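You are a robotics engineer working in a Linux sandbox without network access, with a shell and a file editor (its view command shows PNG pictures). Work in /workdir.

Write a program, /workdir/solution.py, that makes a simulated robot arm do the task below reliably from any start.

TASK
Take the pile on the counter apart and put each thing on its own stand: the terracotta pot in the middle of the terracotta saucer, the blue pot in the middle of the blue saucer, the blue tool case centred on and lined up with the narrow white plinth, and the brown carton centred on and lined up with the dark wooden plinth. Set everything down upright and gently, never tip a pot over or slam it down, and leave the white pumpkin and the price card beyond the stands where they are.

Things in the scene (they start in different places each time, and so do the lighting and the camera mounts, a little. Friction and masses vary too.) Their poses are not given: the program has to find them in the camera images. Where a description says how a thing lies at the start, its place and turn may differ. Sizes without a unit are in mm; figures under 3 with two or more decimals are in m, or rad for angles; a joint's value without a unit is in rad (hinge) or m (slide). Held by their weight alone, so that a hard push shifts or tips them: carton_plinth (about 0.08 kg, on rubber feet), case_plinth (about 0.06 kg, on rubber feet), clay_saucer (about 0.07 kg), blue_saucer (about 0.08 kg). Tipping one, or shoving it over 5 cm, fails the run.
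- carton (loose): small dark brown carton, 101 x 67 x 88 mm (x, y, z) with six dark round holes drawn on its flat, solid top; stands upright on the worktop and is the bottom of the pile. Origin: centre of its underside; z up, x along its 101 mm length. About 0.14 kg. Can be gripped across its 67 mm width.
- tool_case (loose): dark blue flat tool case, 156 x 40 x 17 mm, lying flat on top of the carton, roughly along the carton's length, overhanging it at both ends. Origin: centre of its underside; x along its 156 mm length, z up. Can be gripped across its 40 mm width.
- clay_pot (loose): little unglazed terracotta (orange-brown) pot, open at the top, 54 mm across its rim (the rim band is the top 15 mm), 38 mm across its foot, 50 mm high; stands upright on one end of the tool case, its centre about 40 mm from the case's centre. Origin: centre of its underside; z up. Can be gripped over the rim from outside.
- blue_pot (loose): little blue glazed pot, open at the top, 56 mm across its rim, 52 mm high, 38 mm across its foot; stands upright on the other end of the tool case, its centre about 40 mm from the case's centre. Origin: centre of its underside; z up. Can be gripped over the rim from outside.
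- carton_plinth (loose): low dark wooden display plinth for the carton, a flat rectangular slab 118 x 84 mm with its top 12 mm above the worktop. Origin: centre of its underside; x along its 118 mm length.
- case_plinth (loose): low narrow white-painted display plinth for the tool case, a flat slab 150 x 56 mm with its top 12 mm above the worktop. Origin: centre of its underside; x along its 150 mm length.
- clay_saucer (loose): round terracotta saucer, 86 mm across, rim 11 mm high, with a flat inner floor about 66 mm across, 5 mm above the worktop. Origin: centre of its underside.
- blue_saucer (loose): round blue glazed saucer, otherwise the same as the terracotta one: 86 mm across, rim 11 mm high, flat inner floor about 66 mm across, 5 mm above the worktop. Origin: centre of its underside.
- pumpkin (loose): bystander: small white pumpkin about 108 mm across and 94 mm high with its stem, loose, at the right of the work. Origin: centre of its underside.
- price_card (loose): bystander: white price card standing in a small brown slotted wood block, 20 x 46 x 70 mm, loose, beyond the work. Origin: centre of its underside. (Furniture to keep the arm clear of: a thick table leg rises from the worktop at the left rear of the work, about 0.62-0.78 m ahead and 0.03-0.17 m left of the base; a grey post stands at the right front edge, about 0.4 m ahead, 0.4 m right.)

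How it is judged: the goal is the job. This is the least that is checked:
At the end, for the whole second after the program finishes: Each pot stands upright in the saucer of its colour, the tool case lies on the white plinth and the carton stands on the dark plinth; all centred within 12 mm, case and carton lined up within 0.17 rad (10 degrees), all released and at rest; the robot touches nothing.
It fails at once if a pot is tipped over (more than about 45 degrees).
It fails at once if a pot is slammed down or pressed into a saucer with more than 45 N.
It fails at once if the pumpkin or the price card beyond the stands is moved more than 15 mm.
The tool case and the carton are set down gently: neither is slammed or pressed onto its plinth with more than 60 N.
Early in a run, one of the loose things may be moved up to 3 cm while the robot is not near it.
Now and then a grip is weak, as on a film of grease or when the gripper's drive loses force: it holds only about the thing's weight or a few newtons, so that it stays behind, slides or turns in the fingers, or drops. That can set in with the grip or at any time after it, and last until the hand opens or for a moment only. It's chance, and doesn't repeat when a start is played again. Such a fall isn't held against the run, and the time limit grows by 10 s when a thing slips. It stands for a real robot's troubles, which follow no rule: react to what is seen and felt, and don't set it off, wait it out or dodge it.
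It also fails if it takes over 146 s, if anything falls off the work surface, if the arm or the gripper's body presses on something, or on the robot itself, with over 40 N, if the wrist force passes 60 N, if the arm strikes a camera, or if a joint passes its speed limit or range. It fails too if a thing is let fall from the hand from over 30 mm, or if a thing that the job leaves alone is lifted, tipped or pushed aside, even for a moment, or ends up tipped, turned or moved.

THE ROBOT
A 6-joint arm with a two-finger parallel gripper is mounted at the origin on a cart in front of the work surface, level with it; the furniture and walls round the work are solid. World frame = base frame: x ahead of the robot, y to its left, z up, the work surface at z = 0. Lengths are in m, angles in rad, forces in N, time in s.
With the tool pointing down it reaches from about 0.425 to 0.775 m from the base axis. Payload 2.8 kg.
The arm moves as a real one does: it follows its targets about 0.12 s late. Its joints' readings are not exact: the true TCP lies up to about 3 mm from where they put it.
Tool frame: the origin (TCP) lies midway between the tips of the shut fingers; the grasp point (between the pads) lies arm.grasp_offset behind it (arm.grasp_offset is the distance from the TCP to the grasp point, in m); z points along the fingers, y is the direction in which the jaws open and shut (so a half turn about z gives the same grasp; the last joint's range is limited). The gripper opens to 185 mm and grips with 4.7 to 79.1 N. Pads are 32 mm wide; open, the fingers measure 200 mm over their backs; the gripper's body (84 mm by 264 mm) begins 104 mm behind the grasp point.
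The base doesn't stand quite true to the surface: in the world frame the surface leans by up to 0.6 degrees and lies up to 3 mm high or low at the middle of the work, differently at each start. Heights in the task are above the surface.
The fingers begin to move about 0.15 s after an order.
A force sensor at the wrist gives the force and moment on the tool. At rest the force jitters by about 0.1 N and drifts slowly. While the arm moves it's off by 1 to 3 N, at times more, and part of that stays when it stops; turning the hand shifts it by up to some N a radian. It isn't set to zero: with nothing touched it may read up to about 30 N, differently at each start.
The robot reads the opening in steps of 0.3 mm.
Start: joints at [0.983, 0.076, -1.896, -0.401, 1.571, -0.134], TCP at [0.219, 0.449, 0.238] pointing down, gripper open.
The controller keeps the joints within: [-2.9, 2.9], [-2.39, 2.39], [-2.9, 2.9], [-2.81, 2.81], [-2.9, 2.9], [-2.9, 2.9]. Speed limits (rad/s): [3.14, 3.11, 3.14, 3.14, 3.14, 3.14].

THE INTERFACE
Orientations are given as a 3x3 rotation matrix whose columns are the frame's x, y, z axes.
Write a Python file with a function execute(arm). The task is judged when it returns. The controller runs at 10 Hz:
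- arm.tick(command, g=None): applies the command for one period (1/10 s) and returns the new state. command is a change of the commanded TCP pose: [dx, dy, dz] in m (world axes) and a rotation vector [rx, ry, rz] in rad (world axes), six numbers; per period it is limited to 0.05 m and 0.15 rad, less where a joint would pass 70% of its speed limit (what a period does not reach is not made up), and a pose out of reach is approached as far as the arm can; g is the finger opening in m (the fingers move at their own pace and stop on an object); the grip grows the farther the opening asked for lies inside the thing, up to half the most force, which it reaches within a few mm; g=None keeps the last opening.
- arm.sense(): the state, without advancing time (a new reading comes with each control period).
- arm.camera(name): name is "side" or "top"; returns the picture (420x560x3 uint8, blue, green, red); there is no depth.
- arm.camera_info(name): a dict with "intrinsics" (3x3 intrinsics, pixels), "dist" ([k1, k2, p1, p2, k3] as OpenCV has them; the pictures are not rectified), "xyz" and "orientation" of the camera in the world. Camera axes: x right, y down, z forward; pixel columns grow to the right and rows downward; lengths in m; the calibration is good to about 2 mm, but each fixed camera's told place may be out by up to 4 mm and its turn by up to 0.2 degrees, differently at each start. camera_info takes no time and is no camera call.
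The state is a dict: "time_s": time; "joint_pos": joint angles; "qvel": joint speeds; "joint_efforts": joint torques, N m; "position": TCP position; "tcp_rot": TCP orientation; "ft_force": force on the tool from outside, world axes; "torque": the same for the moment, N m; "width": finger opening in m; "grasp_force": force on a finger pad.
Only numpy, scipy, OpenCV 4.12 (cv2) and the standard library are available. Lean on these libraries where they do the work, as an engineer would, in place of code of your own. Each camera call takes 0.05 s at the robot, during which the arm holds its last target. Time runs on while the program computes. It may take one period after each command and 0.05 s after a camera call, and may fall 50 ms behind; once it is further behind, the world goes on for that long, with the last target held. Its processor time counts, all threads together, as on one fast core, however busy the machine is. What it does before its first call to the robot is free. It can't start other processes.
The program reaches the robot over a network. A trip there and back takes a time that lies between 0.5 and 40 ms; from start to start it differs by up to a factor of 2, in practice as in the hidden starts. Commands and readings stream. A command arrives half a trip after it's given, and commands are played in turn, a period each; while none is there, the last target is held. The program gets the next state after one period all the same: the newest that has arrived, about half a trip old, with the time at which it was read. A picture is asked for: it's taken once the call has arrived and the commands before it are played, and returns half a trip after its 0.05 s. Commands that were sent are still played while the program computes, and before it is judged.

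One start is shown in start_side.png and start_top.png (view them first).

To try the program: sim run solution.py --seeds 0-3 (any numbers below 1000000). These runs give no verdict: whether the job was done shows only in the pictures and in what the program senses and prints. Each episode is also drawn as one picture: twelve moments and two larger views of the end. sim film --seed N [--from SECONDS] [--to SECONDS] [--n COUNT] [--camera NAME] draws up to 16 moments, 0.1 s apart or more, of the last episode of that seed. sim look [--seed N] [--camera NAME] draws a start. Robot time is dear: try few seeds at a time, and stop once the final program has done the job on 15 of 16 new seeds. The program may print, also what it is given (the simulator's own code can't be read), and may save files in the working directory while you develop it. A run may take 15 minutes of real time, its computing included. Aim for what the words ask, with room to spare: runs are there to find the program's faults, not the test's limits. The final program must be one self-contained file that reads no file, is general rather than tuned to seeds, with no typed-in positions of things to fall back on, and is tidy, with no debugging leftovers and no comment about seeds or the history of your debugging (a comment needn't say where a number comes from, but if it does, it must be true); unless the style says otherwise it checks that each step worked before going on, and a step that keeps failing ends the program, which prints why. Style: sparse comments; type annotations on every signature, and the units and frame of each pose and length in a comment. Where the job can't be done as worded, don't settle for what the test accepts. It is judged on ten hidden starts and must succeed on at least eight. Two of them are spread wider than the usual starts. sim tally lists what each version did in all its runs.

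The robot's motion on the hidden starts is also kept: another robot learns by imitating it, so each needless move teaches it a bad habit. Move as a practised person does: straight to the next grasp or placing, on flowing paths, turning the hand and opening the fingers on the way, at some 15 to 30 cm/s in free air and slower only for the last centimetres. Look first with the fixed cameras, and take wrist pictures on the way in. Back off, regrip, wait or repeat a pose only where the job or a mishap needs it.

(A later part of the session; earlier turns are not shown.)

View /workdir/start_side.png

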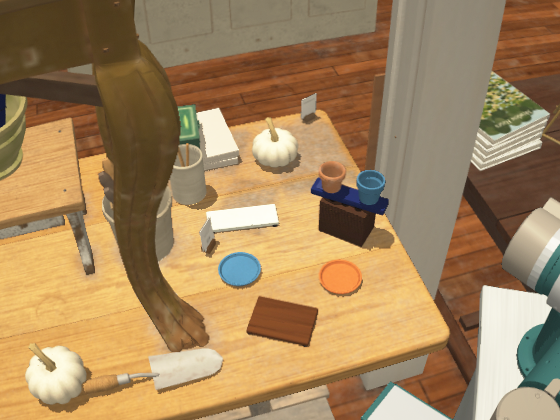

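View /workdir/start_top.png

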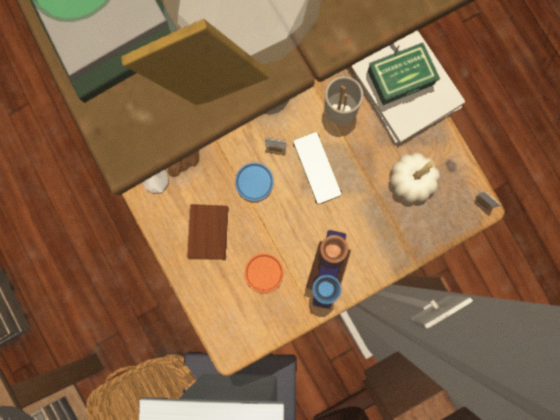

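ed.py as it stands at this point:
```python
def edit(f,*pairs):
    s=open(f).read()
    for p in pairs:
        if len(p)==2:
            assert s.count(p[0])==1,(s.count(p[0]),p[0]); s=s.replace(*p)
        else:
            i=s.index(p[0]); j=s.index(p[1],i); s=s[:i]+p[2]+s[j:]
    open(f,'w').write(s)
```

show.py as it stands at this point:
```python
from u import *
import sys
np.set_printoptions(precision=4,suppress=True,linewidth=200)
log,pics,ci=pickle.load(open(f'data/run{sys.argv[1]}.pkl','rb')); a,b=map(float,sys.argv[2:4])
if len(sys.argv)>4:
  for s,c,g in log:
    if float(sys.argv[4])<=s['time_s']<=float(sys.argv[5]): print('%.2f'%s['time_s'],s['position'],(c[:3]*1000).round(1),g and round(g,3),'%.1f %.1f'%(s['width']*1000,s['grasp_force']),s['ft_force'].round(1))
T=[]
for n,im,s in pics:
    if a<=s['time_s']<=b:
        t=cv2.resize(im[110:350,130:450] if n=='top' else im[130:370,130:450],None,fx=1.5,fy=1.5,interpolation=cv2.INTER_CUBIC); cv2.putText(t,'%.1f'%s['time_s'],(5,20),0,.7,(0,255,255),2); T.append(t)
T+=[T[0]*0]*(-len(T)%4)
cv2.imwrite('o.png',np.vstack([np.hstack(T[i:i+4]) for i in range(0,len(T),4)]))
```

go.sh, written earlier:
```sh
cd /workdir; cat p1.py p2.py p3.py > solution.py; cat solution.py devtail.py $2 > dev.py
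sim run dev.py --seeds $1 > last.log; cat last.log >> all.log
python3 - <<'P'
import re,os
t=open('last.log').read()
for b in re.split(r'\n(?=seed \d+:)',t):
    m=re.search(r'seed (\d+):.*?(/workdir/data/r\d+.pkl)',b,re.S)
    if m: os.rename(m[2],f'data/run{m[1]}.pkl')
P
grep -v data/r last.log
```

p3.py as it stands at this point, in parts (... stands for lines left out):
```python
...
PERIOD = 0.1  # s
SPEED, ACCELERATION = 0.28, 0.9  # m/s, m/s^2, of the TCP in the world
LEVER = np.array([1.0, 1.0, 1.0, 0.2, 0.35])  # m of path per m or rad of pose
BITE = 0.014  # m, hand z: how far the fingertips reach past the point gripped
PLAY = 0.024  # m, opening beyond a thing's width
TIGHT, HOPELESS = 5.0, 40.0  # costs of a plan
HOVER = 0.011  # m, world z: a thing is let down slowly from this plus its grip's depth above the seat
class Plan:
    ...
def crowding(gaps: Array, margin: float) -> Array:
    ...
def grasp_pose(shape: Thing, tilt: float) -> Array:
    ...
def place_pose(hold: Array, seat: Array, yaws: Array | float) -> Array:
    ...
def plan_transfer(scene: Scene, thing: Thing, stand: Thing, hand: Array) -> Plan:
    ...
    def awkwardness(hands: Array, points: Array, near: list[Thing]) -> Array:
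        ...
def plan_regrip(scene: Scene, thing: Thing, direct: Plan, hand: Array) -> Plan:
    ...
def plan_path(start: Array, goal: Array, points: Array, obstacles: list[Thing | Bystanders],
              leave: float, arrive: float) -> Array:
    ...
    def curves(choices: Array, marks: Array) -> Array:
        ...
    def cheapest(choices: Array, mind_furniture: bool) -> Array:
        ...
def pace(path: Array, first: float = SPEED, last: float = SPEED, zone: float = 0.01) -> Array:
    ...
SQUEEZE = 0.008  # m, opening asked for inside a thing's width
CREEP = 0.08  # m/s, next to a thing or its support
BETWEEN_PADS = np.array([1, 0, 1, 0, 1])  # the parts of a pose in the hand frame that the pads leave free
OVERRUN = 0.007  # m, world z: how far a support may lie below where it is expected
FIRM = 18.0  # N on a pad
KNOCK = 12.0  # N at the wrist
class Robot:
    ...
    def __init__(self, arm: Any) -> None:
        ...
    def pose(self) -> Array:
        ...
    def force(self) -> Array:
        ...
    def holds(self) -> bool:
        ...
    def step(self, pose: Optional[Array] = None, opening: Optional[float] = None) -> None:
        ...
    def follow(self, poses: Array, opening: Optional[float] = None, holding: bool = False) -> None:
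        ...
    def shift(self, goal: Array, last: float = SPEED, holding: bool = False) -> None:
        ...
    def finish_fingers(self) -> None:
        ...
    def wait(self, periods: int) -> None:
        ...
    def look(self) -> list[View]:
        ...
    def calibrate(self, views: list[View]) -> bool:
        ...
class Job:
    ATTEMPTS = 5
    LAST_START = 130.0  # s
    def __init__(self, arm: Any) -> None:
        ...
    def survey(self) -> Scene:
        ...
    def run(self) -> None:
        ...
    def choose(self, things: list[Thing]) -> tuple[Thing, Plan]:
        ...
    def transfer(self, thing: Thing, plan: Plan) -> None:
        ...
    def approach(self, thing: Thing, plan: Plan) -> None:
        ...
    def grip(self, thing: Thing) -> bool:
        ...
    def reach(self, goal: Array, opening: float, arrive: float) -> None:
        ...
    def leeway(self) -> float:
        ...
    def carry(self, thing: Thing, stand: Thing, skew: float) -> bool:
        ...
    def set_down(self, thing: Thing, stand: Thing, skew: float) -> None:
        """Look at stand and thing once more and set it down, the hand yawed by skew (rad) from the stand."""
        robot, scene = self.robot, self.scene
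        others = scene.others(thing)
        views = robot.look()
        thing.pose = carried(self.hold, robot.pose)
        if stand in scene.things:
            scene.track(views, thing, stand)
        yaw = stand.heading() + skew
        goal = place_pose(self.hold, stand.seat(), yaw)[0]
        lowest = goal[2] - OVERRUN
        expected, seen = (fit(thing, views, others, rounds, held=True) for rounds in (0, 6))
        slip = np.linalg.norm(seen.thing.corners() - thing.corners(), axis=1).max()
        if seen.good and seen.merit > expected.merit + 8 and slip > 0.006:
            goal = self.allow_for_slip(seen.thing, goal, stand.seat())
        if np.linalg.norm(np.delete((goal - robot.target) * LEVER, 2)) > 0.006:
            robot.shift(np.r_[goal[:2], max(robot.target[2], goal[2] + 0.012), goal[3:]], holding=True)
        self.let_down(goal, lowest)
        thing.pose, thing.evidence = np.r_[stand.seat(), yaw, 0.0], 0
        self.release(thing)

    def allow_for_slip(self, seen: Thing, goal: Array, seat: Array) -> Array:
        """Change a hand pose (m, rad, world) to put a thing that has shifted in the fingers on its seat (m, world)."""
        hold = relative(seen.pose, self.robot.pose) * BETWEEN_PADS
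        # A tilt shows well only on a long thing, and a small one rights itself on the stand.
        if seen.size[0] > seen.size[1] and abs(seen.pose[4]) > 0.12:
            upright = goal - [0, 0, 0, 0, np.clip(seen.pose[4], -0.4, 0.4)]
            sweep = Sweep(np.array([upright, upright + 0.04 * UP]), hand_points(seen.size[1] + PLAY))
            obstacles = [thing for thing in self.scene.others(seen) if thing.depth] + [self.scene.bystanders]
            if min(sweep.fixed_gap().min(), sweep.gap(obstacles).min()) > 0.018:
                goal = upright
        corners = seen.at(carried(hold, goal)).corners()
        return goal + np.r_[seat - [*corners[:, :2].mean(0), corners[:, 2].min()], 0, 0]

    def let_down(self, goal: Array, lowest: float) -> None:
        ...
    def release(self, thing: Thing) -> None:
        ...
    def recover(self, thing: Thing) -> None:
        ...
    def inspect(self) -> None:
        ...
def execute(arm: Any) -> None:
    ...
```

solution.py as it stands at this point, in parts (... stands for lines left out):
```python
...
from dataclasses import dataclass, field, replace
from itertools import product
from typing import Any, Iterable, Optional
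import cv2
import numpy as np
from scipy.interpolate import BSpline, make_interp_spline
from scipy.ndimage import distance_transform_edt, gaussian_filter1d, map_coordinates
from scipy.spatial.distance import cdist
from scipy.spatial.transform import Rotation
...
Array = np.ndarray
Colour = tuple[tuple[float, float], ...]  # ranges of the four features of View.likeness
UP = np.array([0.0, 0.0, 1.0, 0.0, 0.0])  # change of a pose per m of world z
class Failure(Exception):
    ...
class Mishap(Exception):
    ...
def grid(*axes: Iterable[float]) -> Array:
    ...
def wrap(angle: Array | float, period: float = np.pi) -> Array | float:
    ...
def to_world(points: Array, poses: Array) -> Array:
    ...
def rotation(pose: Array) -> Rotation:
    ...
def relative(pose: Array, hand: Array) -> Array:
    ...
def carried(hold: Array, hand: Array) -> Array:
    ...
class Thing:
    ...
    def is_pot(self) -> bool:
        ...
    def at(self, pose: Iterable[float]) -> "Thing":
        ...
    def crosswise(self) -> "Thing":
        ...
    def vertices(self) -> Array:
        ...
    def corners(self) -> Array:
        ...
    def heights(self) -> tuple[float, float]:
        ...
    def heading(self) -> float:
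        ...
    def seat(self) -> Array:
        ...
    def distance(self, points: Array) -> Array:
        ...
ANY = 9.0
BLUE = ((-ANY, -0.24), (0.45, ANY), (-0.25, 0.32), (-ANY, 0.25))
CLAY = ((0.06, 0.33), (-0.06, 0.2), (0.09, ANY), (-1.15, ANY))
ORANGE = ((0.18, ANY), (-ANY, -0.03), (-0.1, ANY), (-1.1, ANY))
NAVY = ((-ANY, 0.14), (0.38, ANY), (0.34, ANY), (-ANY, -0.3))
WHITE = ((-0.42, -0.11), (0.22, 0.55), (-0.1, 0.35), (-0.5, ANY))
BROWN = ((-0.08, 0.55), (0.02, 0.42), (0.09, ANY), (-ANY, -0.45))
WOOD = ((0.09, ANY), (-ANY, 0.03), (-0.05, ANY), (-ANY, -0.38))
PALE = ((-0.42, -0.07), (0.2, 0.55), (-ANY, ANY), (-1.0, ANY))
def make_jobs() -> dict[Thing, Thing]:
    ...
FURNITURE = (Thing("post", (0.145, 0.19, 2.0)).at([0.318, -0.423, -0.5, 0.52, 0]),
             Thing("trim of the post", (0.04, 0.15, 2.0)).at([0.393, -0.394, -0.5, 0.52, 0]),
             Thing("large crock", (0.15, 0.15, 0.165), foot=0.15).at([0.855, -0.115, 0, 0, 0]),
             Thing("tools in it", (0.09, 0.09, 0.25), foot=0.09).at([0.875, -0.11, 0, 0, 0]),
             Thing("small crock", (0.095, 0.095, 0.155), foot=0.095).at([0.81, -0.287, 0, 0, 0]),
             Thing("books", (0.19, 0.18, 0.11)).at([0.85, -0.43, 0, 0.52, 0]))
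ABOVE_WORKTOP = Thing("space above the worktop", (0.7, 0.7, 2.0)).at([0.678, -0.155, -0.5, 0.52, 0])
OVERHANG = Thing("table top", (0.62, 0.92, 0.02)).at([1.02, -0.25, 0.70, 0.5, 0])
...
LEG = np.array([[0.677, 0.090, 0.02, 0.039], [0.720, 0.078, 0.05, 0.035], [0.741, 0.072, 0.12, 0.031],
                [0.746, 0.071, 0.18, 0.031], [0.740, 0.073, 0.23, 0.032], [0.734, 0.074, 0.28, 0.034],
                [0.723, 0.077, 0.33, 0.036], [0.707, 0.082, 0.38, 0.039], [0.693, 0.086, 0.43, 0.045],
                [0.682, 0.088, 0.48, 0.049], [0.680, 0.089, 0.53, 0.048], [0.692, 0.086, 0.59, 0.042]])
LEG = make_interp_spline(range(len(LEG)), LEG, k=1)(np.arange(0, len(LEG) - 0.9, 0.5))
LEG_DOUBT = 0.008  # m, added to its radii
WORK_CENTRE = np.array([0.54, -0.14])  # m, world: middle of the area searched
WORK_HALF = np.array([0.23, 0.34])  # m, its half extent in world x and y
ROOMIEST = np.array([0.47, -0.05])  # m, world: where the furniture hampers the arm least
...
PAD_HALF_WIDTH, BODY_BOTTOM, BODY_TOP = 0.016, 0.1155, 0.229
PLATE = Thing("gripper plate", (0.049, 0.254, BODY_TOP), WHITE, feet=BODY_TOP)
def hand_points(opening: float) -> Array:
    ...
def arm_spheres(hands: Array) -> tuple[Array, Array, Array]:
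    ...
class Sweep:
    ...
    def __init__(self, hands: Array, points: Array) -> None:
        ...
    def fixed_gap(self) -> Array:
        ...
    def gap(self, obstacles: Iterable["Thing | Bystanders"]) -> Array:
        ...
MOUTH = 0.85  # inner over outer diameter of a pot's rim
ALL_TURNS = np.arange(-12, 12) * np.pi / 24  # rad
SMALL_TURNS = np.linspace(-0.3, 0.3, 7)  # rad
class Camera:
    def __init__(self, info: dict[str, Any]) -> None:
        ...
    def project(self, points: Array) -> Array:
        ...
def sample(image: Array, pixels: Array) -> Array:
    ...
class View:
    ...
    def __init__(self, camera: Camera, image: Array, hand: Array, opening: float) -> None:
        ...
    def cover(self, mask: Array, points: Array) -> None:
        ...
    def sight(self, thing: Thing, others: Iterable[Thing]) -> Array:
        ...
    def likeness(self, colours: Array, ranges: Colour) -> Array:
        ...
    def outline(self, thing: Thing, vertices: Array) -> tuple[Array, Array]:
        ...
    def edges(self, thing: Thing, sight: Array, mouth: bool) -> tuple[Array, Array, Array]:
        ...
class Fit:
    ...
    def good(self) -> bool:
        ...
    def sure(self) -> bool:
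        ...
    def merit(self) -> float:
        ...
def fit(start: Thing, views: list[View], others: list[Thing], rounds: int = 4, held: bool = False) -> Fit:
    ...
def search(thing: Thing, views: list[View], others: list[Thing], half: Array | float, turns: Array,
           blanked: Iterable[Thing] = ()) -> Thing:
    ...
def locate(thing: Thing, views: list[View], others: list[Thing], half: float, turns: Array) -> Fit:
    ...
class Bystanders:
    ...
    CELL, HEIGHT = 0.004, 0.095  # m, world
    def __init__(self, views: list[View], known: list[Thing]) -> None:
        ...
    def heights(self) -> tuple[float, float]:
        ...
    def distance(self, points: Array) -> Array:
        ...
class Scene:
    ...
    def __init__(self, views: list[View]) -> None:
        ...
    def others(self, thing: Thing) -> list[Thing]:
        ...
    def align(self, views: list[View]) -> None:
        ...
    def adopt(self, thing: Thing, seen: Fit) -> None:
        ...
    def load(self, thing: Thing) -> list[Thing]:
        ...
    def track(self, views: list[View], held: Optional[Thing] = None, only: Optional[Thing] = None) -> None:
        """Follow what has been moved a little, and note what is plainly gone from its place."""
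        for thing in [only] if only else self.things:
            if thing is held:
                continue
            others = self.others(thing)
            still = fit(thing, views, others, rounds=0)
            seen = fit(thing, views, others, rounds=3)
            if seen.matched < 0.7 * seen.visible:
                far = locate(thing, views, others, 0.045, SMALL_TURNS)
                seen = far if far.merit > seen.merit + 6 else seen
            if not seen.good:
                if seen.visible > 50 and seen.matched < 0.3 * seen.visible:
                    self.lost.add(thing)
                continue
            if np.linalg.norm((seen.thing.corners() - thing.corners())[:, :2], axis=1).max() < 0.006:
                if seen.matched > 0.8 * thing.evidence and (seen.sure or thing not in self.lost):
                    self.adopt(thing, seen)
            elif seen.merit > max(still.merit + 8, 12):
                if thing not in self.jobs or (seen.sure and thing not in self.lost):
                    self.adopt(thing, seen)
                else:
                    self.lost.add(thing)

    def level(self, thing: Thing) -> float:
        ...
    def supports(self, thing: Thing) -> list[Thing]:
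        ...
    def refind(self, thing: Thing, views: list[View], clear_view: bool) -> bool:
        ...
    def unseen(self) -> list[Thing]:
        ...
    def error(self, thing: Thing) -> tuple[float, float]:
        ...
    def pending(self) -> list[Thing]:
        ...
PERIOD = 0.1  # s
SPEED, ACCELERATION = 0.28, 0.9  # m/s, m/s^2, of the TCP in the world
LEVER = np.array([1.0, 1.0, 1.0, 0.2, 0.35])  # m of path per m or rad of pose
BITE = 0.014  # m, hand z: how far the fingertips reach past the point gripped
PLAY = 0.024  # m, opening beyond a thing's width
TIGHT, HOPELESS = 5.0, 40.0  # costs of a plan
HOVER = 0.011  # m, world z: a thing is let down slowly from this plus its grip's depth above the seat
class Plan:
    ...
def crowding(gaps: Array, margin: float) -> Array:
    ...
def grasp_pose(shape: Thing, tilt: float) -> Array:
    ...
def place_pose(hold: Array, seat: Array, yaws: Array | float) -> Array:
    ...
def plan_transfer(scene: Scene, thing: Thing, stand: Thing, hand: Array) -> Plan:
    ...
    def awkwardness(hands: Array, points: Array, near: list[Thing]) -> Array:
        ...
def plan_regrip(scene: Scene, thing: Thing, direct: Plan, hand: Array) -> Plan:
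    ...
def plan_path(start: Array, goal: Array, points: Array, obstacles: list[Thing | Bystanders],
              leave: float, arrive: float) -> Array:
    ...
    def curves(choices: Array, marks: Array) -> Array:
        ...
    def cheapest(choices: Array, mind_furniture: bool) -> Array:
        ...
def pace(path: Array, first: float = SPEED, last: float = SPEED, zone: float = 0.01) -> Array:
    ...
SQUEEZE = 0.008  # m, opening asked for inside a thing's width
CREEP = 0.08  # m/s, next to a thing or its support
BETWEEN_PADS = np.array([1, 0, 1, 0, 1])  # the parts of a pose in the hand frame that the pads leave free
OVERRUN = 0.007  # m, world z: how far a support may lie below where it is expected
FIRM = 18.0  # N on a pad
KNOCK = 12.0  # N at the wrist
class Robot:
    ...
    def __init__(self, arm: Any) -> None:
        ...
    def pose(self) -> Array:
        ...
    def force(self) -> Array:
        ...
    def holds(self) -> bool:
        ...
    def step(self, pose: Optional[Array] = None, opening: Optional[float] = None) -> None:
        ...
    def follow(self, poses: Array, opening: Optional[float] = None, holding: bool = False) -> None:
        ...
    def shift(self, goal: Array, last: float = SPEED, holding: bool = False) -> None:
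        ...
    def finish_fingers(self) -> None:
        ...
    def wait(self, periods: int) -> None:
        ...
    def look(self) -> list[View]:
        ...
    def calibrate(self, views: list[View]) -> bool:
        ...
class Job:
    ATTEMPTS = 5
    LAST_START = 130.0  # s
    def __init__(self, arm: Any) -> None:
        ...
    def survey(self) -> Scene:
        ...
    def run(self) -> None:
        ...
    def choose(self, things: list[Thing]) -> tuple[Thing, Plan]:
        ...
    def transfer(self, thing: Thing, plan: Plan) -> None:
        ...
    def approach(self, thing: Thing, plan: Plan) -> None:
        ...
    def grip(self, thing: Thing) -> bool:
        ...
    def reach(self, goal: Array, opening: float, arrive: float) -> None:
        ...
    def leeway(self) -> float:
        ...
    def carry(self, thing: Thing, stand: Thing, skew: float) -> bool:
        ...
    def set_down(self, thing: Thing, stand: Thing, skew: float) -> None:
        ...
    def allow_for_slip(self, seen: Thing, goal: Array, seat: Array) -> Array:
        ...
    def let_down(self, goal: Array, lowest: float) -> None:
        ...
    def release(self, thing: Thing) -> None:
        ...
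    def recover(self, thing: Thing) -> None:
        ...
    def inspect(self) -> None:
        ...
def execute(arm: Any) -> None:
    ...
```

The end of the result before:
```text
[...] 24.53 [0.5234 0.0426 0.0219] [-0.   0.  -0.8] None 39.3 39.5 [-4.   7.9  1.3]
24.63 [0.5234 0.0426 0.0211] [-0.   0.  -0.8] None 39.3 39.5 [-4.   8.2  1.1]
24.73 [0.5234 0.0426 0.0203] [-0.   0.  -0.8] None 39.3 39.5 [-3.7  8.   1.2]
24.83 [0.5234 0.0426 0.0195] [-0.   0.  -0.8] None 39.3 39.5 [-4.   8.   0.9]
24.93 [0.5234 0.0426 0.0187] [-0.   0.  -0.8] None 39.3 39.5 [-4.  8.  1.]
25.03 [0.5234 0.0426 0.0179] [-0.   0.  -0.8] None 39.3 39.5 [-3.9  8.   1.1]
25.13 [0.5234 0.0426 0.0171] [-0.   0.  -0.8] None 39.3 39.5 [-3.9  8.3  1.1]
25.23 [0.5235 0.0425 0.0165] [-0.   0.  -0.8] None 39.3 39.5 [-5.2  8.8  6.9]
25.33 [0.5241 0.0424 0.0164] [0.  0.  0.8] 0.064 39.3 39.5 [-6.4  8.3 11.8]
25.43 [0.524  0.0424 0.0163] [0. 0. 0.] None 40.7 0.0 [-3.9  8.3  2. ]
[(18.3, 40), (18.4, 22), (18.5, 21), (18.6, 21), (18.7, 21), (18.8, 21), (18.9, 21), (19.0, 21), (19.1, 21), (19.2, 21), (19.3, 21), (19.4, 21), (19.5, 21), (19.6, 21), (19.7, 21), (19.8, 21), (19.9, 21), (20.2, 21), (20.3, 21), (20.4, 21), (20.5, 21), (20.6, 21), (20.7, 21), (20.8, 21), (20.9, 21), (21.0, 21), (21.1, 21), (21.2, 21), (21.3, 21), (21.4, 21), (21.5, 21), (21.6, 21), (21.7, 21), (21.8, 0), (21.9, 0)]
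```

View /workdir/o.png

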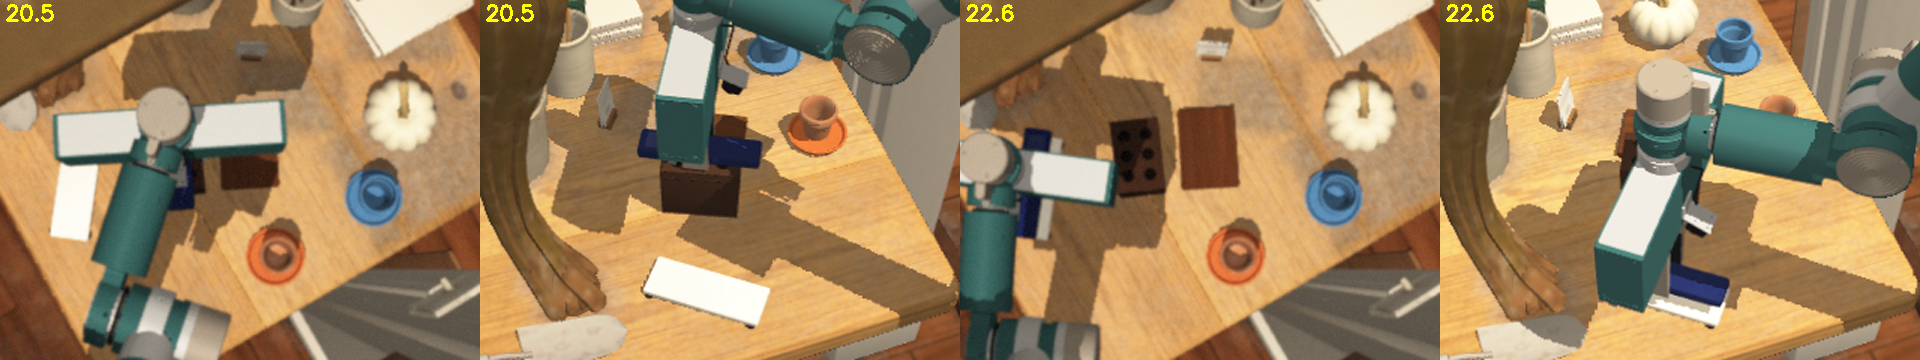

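```bash
cd /workdir && cat > rp.py <<'E'
import solution as S, pickle, sys, numpy as np
np.set_printoptions(precision=3,suppress=True,linewidth=200)
class A:
    def __init__(s,n): s.l,s.p,s.ci=pickle.load(open(f'data/run{n}.pkl','rb')); s.s=s.p[0][2]
    def tick(s,c,g=None): s.s=s.l.pop(0)[0]; return s.s
    def sense(s): return s.s
    def camera_info(s,n): return s.ci[n]
    def camera(s,n): _,im,s.s=s.p.pop(0); return im
f=S.fit
def fit(t,v,o,rounds=4,held=False):
    r=f(t,v,o,rounds,held)
    if held: print(t.name if not rounds else '->',r.matched,r.visible,'m%.0f'%r.merit,(r.thing.pose-t.pose) if rounds else '',end='\n' if rounds else ' ')
    return r
S.fit=fit
for n in sys.argv[1:]:
    print(n)
    try: S.Job(A(n)).run()
    except Exception as e: print('END',repr(e))
E
python3 rp.py 200 201 202 203
```

```text
200
terracotta pot 1 1 m1  -> 2 2 m1 [-0.    -0.    -0.     0.    -0.016]
blue pot 0 0 m0  -> 0 0 m0 [0. 0. 0. 0. 0.]
tool case 61 82 m28  -> 61 82 m28 [ 0.     0.    -0.002 -0.     0.049]
carton 70 79 m38  -> 78 80 m46 [ 0.001 -0.002 -0.002  0.    -0.01 ]
201
terracotta pot 9 9 m5  -> 9 10 m5 [-0.     0.    -0.003  0.     0.007]
blue pot 7 7 m4  -> 8 8 m5 [ 0.     0.    -0.002  0.     0.003]
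tool case 22 26 m12  -> 23 24 m13 [ 0.002  0.     0.001 -0.    -0.087]
carton 54 70 m26  -> 63 73 m34 [-0.001 -0.    -0.003  0.     0.008]
202
blue pot 0 0 m0  -> 0 0 m0 [0. 0. 0. 0. 0.]
terracotta pot 0 0 m0  -> 0 0 m0 [0. 0. 0. 0. 0.]
tool case 51 63 m26  -> 56 64 m30 [-0.    -0.001 -0.002 -0.     0.048]
carton 99 105 m57  -> 98 103 m57 [-0.    -0.     0.001 -0.     0.029]
carton 59 63 m34  -> 63 64 m37 [-0.001 -0.     0.003 -0.     0.021]
203
terracotta pot 11 14 m5  -> 14 17 m7 [-0.003 -0.001 -0.004  0.     0.06 ]
blue pot 9 10 m5  -> 12 15 m6 [-0.    -0.001  0.007 -0.    -0.   ]
tool case 41 80 m9  -> 58 77 m27 [ 0.001  0.003 -0.003 -0.     0.122]
carton 73 73 m44  -> 74 76 m44 [ 0.    -0.001 -0.001  0.    -0.006]
```

```bash
cd /workdir && python3 - <<'E'
from ed import edit
edit('p3.py',('''        slip = np.linalg.norm(seen.thing.corners() - thing.corners(), axis=1).max()
        if seen.good and seen.merit > expected.merit + 8 and slip > 0.006:
''','''        slip = seen.thing.pose - thing.pose
        if seen.good and seen.merit > expected.merit + 8 and (np.linalg.norm(slip[:3]) > 0.007 or abs(slip[4]) > 0.18):
'''),('abs(seen.pose[4]) > 0.12','abs(seen.pose[4]) > 0.18'))
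E
bash go.sh 102,106 inj.py
```

```text
seed 102: ran (43.76 s, 2.46 s of it while the program computed)
  peaks (forces smoothed over 0.04 s; joint_speed as a share of its limit): {'wrist_N': 27.41, 'joint_speed': 0.4}
  printed:
    0.0 pick blue pot cost 0.1 [ 0.643 -0.237  0.134  0.2    0.   ] w 0.056 blue saucer
    4.3 calib True [ 3.3 -2.6  0.9]
    4.3 track [('dark plinth', [-25.0, -5.0, 10.0], 73)] 
    5.7 track [('dark plinth', [4.0, 1.0, -18.0], 111)] 
    9.7   down [ 0.402 -0.156  0.035  0.2   -0.003] G 23 dz 0.2 Fmax 2.6
    10.0 pick terracotta pot cost 0.2 [ 0.564 -0.262  0.132  0.2    0.1  ] w 0.054 terracotta saucer
    16.4   down [0.432 0.02  0.034 0.2   0.097] G 40 dz 2.3 Fmax 13.0
    16.7 pick tool case cost 0.1 [ 0.605 -0.249  0.092  0.267  0.   ] w 0.04 white plinth
    23.3   down [ 0.584 -0.028  0.017  0.009 -0.003] G 36 dz 0.4 Fmax 4.9
    23.6 pick carton cost 2.5 [ 0.601 -0.248  0.054  0.266  0.2  ] w 0.067 dark plinth
    26.3 track [('tool case', [-0.0, -3.0, 22.0], 135)] 
    INJECT carton 15
    carton: the grip is weak, gripping again
    carton: it slipped out of the fingers
    28.6 RECOVER
    29.0   down [ 0.601 -0.248  0.056  0.266  0.2  ] G 40 dz 24.0 Fmax 15.1
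    29.3 pick carton cost 2.1 [ 0.602 -0.249  0.054  0.259  0.2  ] w 0.067 dark plinth
    36.5   down [ 0.446 -0.3    0.067  0.139  0.198] G 40 dz -1.1 Fmax 11.4
    36.8 track [] LOST carton
    38.0 track [] LOST carton
    38.0 refind carton False [ 0.448 -0.3    0.012  0.139  0.   ] 0
    38.0 LOOKOUT
    terracotta pot: on its stand, 0.8 mm and 0.00 rad off
    blue pot: on its stand, 1.4 mm and 0.00 rad off
    tool case: on its stand, 1.1 mm and 0.00 rad off
    carton: on its stand, 1.5 mm and 0.01 rad off
seed 106: ran (45.51 s, 2.33 s of it while the program computed)
  peaks (forces smoothed over 0.04 s; joint_speed as a share of its limit): {'wrist_N': 10.94, 'joint_speed': 0.48}
  printed:
    0.0 pick terracotta pot cost 0.1 [ 0.577 -0.239  0.132  0.2    0.   ] w 0.054 terracotta saucer
    4.2 calib True [ 0.4 -2.2  0.8]
    4.2 track [('terracotta saucer', [6.0, -23.0, 0.0], 95)] 
    9.0   down [ 0.526 -0.083  0.033  0.2   -0.003] G 40 dz 1.3 Fmax 6.5
    9.3 pick blue pot cost 0.4 [ 0.654 -0.242  0.134  0.2    0.2  ] w 0.056 blue saucer
    INJECT blue pot 7
    blue pot: it slipped out of the fingers
    13.0 RECOVER
    13.5 track [] LOST blue pot
    14.5 track [] LOST blue pot
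    14.5 refind blue pot False [ 0.656 -0.241  0.105  0.2    0.   ] 0
    14.5 LOOKOUT
    19.5 track [('blue pot', [3.0, -1.0, 0.0], 162)] 
    19.5 pick blue pot cost 0.5 [ 0.657 -0.244  0.134  0.4    0.2  ] w 0.056 blue saucer
    29.2   down [ 0.449 -0.303  0.035  0.4    0.198] G 40 dz -1.1 Fmax 5.6
    29.5 pick tool case cost 0.6 [ 0.622 -0.241  0.095 -0.053 -0.2  ] w 0.04 white plinth
    35.7   down [ 0.47  -0.156  0.021 -0.157 -0.203] G 40 dz -0.7 Fmax 6.7
    36.0 pick carton cost 0.0 [ 0.618 -0.238  0.054  0.031  0.   ] w 0.067 dark plinth
    42.4   down [ 0.684 -0.129  0.068 -0.094 -0.004] G 40 dz 0.5 Fmax 3.7
    terracotta pot: on its stand, 2.2 mm and 0.00 rad off
    blue pot: on its stand, 2.4 mm and 0.00 rad off
    tool case: on its stand, 1.9 mm and 0.04 rad off
    carton: on its stand, 1.5 mm and 0.01 rad off
seed 102 drawn, picture: /workdir/pics/film_107_102.png
seed 106 drawn, picture: /workdir/pics/film_107_106.png
2 run
```

```bash
cd /workdir && python3 show.py 102 36 39 >/dev/null; cat > rp2.py <<'E'
exec(open('rp.py').read().split('f=S.fit')[0])
import cv2
l,p,ci=pickle.load(open('data/run102.pkl','rb'))
a=A(102); j=S.Job(a); j.robot.bias[:3]=[.0033,-.0026,.0009]
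sc=j.scene; T=list(sc.jobs); sc.jobs[T[3]].pose[:]=[.448,-.3,0,.139,0]
for t in T: t.pose=np.r_[sc.jobs[t].seat(),sc.jobs[t].pose[3],0]
a.p=[x for x in p if x[2]['time_s']>36.4]; out=[]
while a.p:
    V=j.robot.look(); c=T[3]; row=[]
    for v in V:
        f=S.fit(c,[v],sc.others(c)); print(round(a.s['time_s'],1),f.matched,f.visible,f.thing.pose)
        im=v.image.copy(); im[v.sight(c,sc.others(c))==0]//=2; q=v.camera.project(c.corners()); u,w=q.mean(0).astype(int)
        for x in q: cv2.circle(im,tuple(x.round().astype(int)),1,(0,255,0))
        row.append(cv2.resize(im[w-50:w+50,u-50:u+50],None,fx=3,fy=3))
    out.append(np.vstack(row))
cv2.imwrite('o.png',np.hstack(out))
E
python3 rp2.py
```

View /workdir/o.png

```text
36.9 0 0 [ 0.448 -0.3    0.012  0.139  0.   ]
36.9 44 67 [ 0.448 -0.301  0.012  0.154  0.   ]
38.2 0 0 [ 0.448 -0.3    0.012  0.139  0.   ]
38.2 67 82 [ 0.448 -0.301  0.012  0.134  0.   ]
42.4 81 84 [ 0.446 -0.302  0.012  0.142  0.   ]
42.4 91 100 [ 0.448 -0.302  0.011  0.138  0.   ]
```

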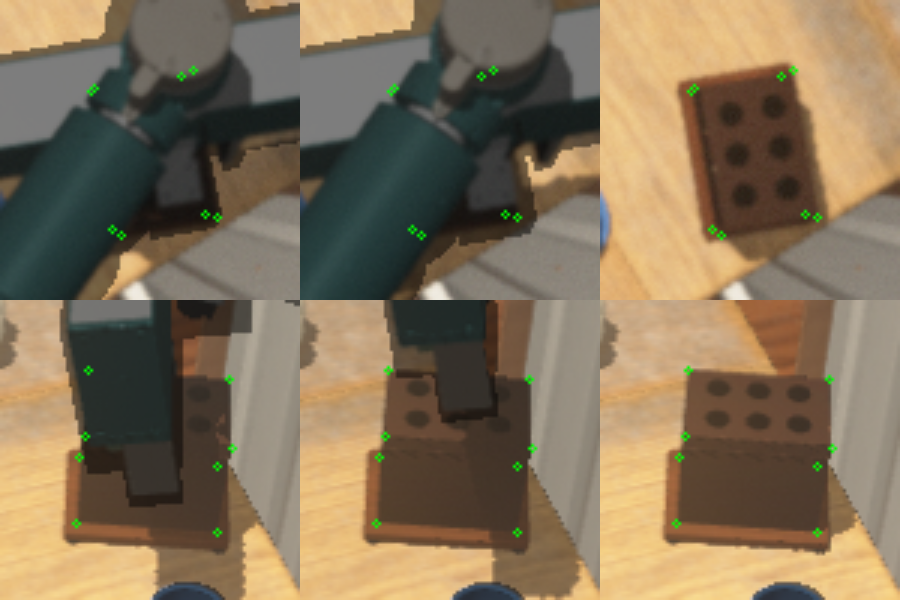

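```bash
cd /workdir && python3 - <<'E'
from ed import edit
edit('p2.py',('''                seen = far if far.merit > seen.merit + 6 else seen
''','''                # From the side alone, a thing and its stand together can pass for the thing displaced.
                solid = thing in self.jobs and seen.good and seen.matched > 0.55 * seen.visible
                if far.merit > seen.merit + 6 and (far.sure or not solid):
                    seen = far
'''))
E
cat p1.py p2.py p3.py > solution.py; awk 'length>120' solution.py; python3 - <<'E'
import ast,re
src=open('/workdir/solution.py').read(); t=ast.parse(src)
for n in ast.walk(t):
    if isinstance(n,ast.FunctionDef):
        if n.returns is None or any(a.annotation is None and a.arg!='self' for a in n.args.args): print('annot',n.name)
        if len(re.findall(r'\b'+n.name+r'\b',src))<2 : print('unused',n.name)
        loads={x.id for x in ast.walk(n) if isinstance(x,ast.Name) and isinstance(x.ctx,ast.Load)}
        for v in {x.id for x in ast.walk(n) if isinstance(x,ast.Name)}|{a.arg for a in n.args.args}:
            if v not in loads and v not in('_','self'): print('var',n.name,v)
for v in set(re.findall(r'\b[A-Z_]{3,}\b',src)):
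    if len(re.findall(r'\b'+v+r'\b',src))<2: print('const',v)
E
sim run solution.py --seeds 210-213
```

```text
unused execute
const TM_CCORR
const BGR
const MORPH_OPEN
const ZYX
const INTER_LINEAR
seed 210: ran (34.35 s, 1.5 s of it while the program computed)
  peaks (forces smoothed over 0.04 s; joint_speed as a share of its limit): {'wrist_N': 10.61, 'joint_speed': 0.36}
  printed:
    terracotta pot: on its stand, 4.4 mm and 0.00 rad off
    blue pot: on its stand, 2.9 mm and 0.00 rad off
    tool case: on its stand, 4.9 mm and 0.01 rad off
    carton: on its stand, 1.7 mm and 0.01 rad off
seed 211: ran (22.8 s, 6.78 s of it while the program computed)
  peaks (forces smoothed over 0.04 s; joint_speed as a share of its limit): {'wrist_N': 12.07, 'joint_speed': 0.31}
  printed:
    terracotta pot: the grip is weak, gripping again
    Stopped: the terracotta pot is out of sight or lies in a way the arm cannot right
seed 212: ran (44.35 s, 1.81 s of it while the program computed)
  peaks (forces smoothed over 0.04 s; joint_speed as a share of its limit): {'wrist_N': 14.63, 'joint_speed': 0.67}
  printed:
    terracotta pot: on its stand, 2.6 mm and 0.00 rad off
    blue pot: on its stand, 2.4 mm and 0.00 rad off
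    tool case: on its stand, 2.2 mm and 0.00 rad off
    carton: on its stand, 1.1 mm and 0.01 rad off
seed 213: ran (32.45 s, 1.15 s of it while the program computed)
  peaks (forces smoothed over 0.04 s; joint_speed as a share of its limit): {'wrist_N': 12.52, 'joint_speed': 0.54}
  printed:
    terracotta pot: on its stand, 2.0 mm and 0.00 rad off
    blue pot: on its stand, 2.1 mm and 0.00 rad off
    tool case: on its stand, 1.0 mm and 0.01 rad off
    carton: on its stand, 0.6 mm and 0.01 rad off
seed 210 drawn, picture: /workdir/pics/film_111_210.png
seed 211 drawn, picture: /workdir/pics/film_111_211.png
seed 212 drawn, picture: /workdir/pics/film_111_212.png
seed 213 drawn, picture: /workdir/pics/film_111_213.png
4 run
```

View /workdir/pics/film_111_211.png

```bash
cd /workdir && bash go.sh 211; python3 show.py 211 4 14 5 12.5 | cut -c1-150
```

View /workdir/pics/film_111_212.png

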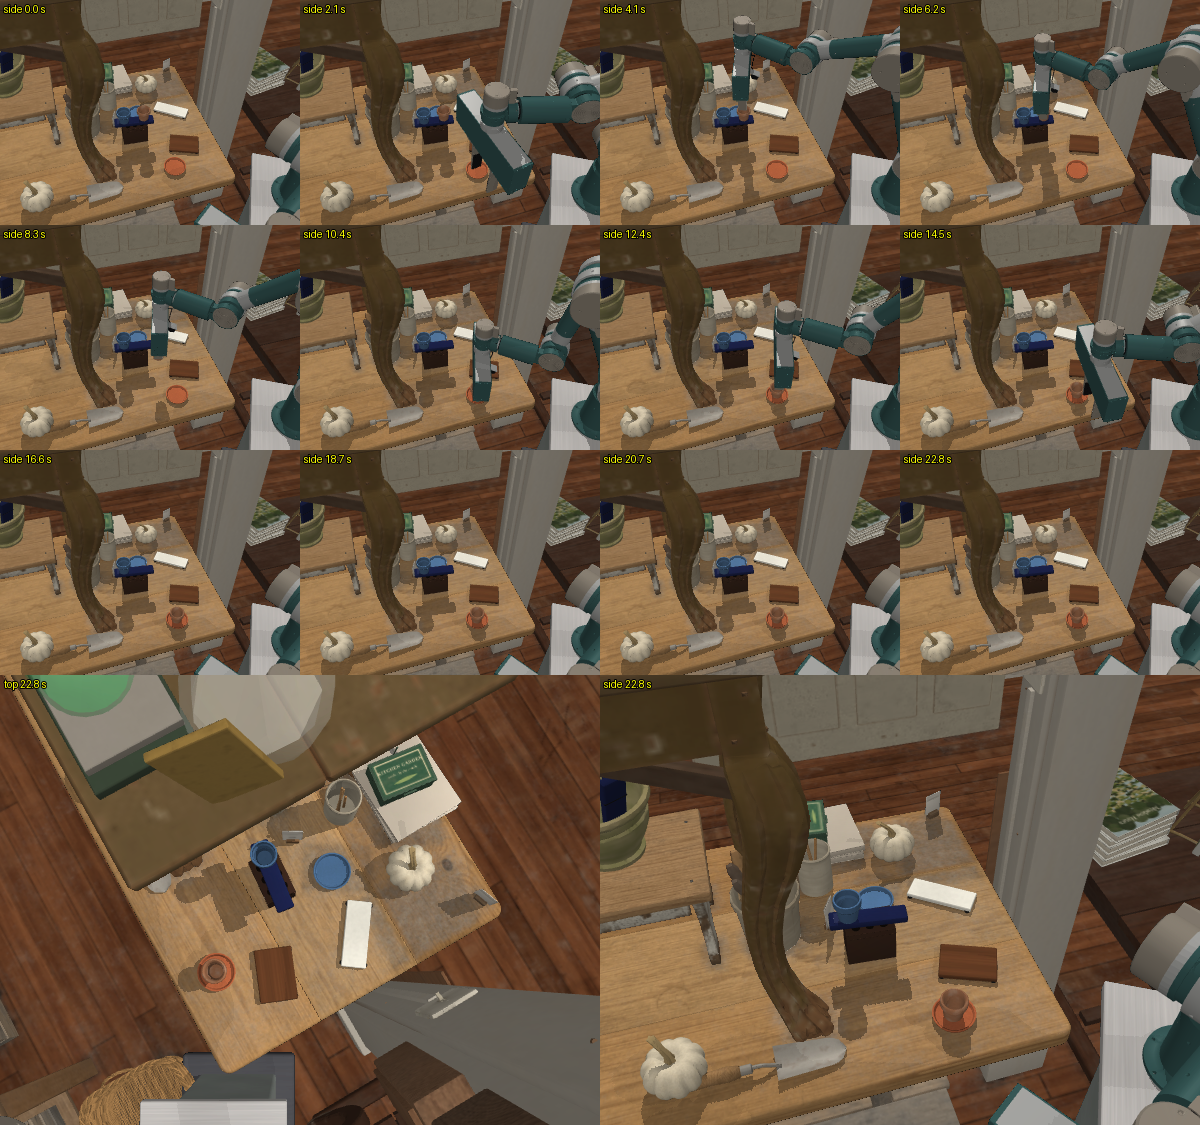

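```text
seed 211: ran (20.93 s, 6.22 s of it while the program computed)
  peaks (forces smoothed over 0.04 s; joint_speed as a share of its limit): {'wrist_N': 15.91, 'joint_speed': 0.31}
  printed:
    0.0 pick terracotta pot cost 0.1 [ 0.594 -0.148  0.132  0.2    0.   ] w 0.054 terracotta saucer
    4.0 calib True [ 0.6 -2.2  0.5]
    4.0 track [('terracotta saucer', [-10.0, 11.0, 0.0], 74)] LOST carton
    5.4 track [] LOST carton
    7.6 track [] LOST carton
    9.0   down [ 0.428 -0.005  0.033  0.2   -0.003] G 40 dz 1.7 Fmax 10.8
    9.3 track [] LOST carton
    10.4 track [] LOST carton
    10.4 refind carton False [ 0.63  -0.13   0.     0.429  0.   ] 47
    10.4 refind terracotta pot False [ 0.427 -0.005  0.005  0.2    0.   ] 0
    10.4 LOOKOUT
    14.6 track [] LOST carton
    14.6 refind carton True [ 0.629 -0.129  0.     0.414  0.   ] 55
    14.6 refind terracotta pot False [ 0.427 -0.005  0.005  0.2    0.   ] 0
    16.3 refind terracotta pot False [ 0.427 -0.005  0.005  0.2    0.   ] 0
    18.0 refind terracotta pot False [ 0.427 -0.005  0.005  0.2    0.   ] 0
    Stopped: the terracotta pot is out of sight or lies in a way the arm cannot right
seed 211 drawn, picture: /workdir/pics/film_112_211.png
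1 run
5.09 [ 0.592  -0.1462  0.1396] [ 0. -0. -4.] None 78.0 0.0 [-2.9 -5.  -4.7]
5.19 [ 0.5922 -0.1463  0.1341] [ 0.   0.  -0.8] None 78.0 0.0 [-2.8 -5.  -4.6]
5.29 [ 0.5927 -0.1465  0.1326] [0. 0. 0.] 0.046 78.0 0.0 [-2.9 -4.8 -4.1]
5.39 [ 0.5932 -0.1464  0.1328] [0. 0. 0.] None 76.6 0.0 [-2.7 -4.8 -3.9]
5.74 [ 0.5936 -0.1451  0.1328] [0. 0. 0.] None 52.0 39.5 [-2.9 -5.3 -3. ]
5.84 [ 0.5936 -0.145   0.1328] [0.  0.  0.9] None 52.0 39.5 [-3.  -5.4 -3.2]
5.94 [ 0.5936 -0.145   0.1328] [0.  0.  4.4] None 52.0 39.5 [-2.9 -5.3 -3.1]
6.04 [ 0.5923 -0.1445  0.1328] [0.  0.  9.7] None 52.0 39.5 [-1.9 -4.7 -3.3]
6.14 [ 0.5899 -0.1436  0.1375] [-0.1  0.1 14.3] None 52.0 39.5 [-2.8 -4.6 -6.8]
6.24 [ 0.5909 -0.144   0.1509] [-1.4  1.2 12. ] None 52.0 39.6 [-2.6 -5.9 -5.2]
6.34 [ 0.5911 -0.1435  0.1647] [-5.5  4.7  5.2] None 52.0 39.5 [-1.8 -5.3 -3.5]
6.44 [ 0.5891 -0.1408  0.1753] [-11.2   9.6  -2.2] None 52.0 39.6 [-1.5 -5.9 -3.7]
6.54 [ 0.5811 -0.1335  0.1782] [-16.   13.7  -8.6] None 52.0 39.5 [-1.7 -5.7 -3.1]
6.64 [ 0.5672 -0.1215  0.1722] [-18.   15.5 -12.3] None 52.0 39.6 [-1.2 -5.1 -3.6]
6.74 [ 0.5501 -0.1068  0.1614] [-18.4  15.8 -13.2] None 52.0 39.5 [-2.1 -4.4 -4.3]
6.84 [ 0.5317 -0.0911  0.1484] [-18.4  15.8 -13.2] None 52.0 39.6 [-3.  -4.1 -5.3]
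6.94 [ 0.5133 -0.0752  0.1351] [-18.4  15.8 -13.2] None 52.0 39.6 [-2.3 -5.4 -3.8]
7.04 [ 0.4951 -0.0595  0.1218] [-18.3  15.7 -13.3] None 52.0 39.5 [-2.4 -4.9 -4.2]
7.14 [ 0.4769 -0.0438  0.1085] [-17.3  14.9 -13.3] None 52.0 39.6 [-2.6 -4.5 -4.8]
7.24 [ 0.4597 -0.0287  0.0963] [-13.5  11.6 -11.9] None 52.0 39.5 [-4.  -4.  -4.7]
7.34 [ 0.4451 -0.0161  0.085 ] [-7.4  6.3 -9.9] None 52.0 39.6 [-4.  -3.7 -4.3]
7.44 [ 0.4347 -0.0075  0.074 ] [-2.   1.7 -8.4] None 52.0 39.6 [-4.1 -4.1 -5.7]
7.54 [ 0.4299 -0.0036  0.0648] [-0.2  0.2 -4.6] None 52.0 39.5 [-3.  -4.4 -5.4]
7.64 [ 0.4282 -0.0024  0.0583] [ 0.   0.  -0.9] None 52.0 39.5 [-2.4 -4.5 -5.6]
7.90 [ 0.4285 -0.0023  0.0547] [ 0.   0.  -3.5] None 52.0 39.5 [-2.5 -4.8 -4.6]
8.00 [ 0.4288 -0.0023  0.0528] [ 0.   0.  -3.5] None 52.0 39.5 [-2.6 -4.8 -4.4]
8.10 [ 0.428  -0.0022  0.0486] [ 0.   0.  -3.2] None 52.0 39.6 [-2.6 -4.9 -5.1]
8.20 [ 0.4274 -0.0021  0.0446] [ 0.   0.  -2.4] None 52.0 39.5 [-2.5 -4.9 -5.3]
8.30 [ 0.4273 -0.0021  0.0416] [ 0.   0.  -1.8] None 52.0 39.5 [-2.7 -4.5 -5.1]
8.40 [ 0.4273 -0.0021  0.0396] [ 0.   0.  -1.4] None 52.0 39.5 [-2.8 -4.5 -4.9]
8.50 [ 0.4274 -0.0021  0.0382] [ 0.  0. -1.] None 52.0 39.5 [-2.7 -4.6 -5. ]
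8.60 [ 0.4275 -0.0021  0.0371] [ 0.   0.  -0.8] None 52.0 39.6 [-2.8 -4.6 -4.7]
8.70 [ 0.4275 -0.0021  0.0363] [ 0.   0.  -0.8] None 52.0 39.5 [-2.7 -4.8 -5. ]
8.80 [ 0.4276 -0.0021  0.0355] [ 0.   0.  -0.8] None 52.0 39.5 [-3.  -4.8 -4.9]
8.90 [ 0.4276 -0.0021  0.0347] [ 0.   0.  -0.8] None 52.0 39.5 [-2.5 -4.9 -4.8]
9.00 [ 0.4283 -0.0022  0.0345] [ 0.   0.  -0.8] None 52.0 39.5 [-5.4 -4.1  6. ]
9.10 [ 0.4291 -0.0024  0.0345] [0.  0.  0.8] 0.078 52.0 39.6 [-7.  -3.9 11.5]
9.20 [ 0.4289 -0.0024  0.0343] [0. 0. 0.] None 53.0 0.0 [-2.5 -4.4 -5.4]
9.30 [ 0.4287 -0.0023  0.0342] [0. 0. 0.] None 67.7 0.0 [-3.  -4.5 -4.3]
9.65 [ 0.4276 -0.0021  0.0334] [0.  0.  0.8] None 78.0 0.0 [-2.6 -4.7 -3.7]
9.75 [ 0.4264 -0.0019  0.0326] [0.  0.  4.8] None 78.0 0.0 [-2.4 -4.8 -4.1]
9.85 [ 0.4238 -0.0015  0.0344] [ 0.  0. 12.] None 78.0 0.0 [-2.3 -4.8 -4.6]
9.95 [ 0.4216 -0.0011  0.042 ] [ 0.   0.  18.3] None 78.0 0.0 [-3.2 -4.3 -4.3]
10.05 [ 0.422  -0.0012  0.0572] [ 0.   0.  18.3] None 78.0 0.0 [-3.3 -4.5 -4. ]
10.15 [ 0.4236 -0.0015  0.076 ] [ 0.  0. 12.] None 78.0 0.0 [-2.6 -4.8 -3.7]
10.25 [ 0.425  -0.0017  0.0918] [0.  0.  4.8] None 78.0 0.0 [-3.1 -4.4 -2.1]
10.35 [ 0.4254 -0.0018  0.1003] [0.  0.  0.8] None 78.0 0.0 [-3.1 -5.  -2.9]
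10.45 [ 0.4253 -0.0018  0.1029] [0. 0. 0.] None 78.0 0.0 [-2.9 -4.7 -3.5]
11.90 [ 0.4275 -0.0021  0.1054] [0. 0. 1.] 0.078 78.0 0.0 [-2.5 -4.9 -3.8]
12.00 [ 0.4272 -0.0021  0.1058] [-0.2  0.5  4.2] 0.078 78.0 0.0 [-2.6 -4.6 -4.3]
12.10 [ 0.4267 -0.002   0.1084] [-1.7  3.8  6.6] 0.078 78.0 0.0 [-2.5 -4.3 -4.2]
12.20 [ 0.4258 -0.0007  0.1143] [-5.2 11.3  6.8] 0.078 78.0 0.0 [-2.5 -6.2 -3.8]
12.30 [0.4226 0.0073 0.1215] [-8.5 18.4  7.3] 0.078 78.0 0.0 [-2.5 -6.1 -4.1]
12.40 [0.4177 0.0222 0.1301] [-10.1  22.    7.6] 0.078 78.0 0.0 [-2.3 -5.4 -4.4]
12.50 [0.4105 0.0423 0.1392] [-10.5  22.7   7.2] 0.078 78.0 0.0 [-2.6 -5.1 -3.2]
```

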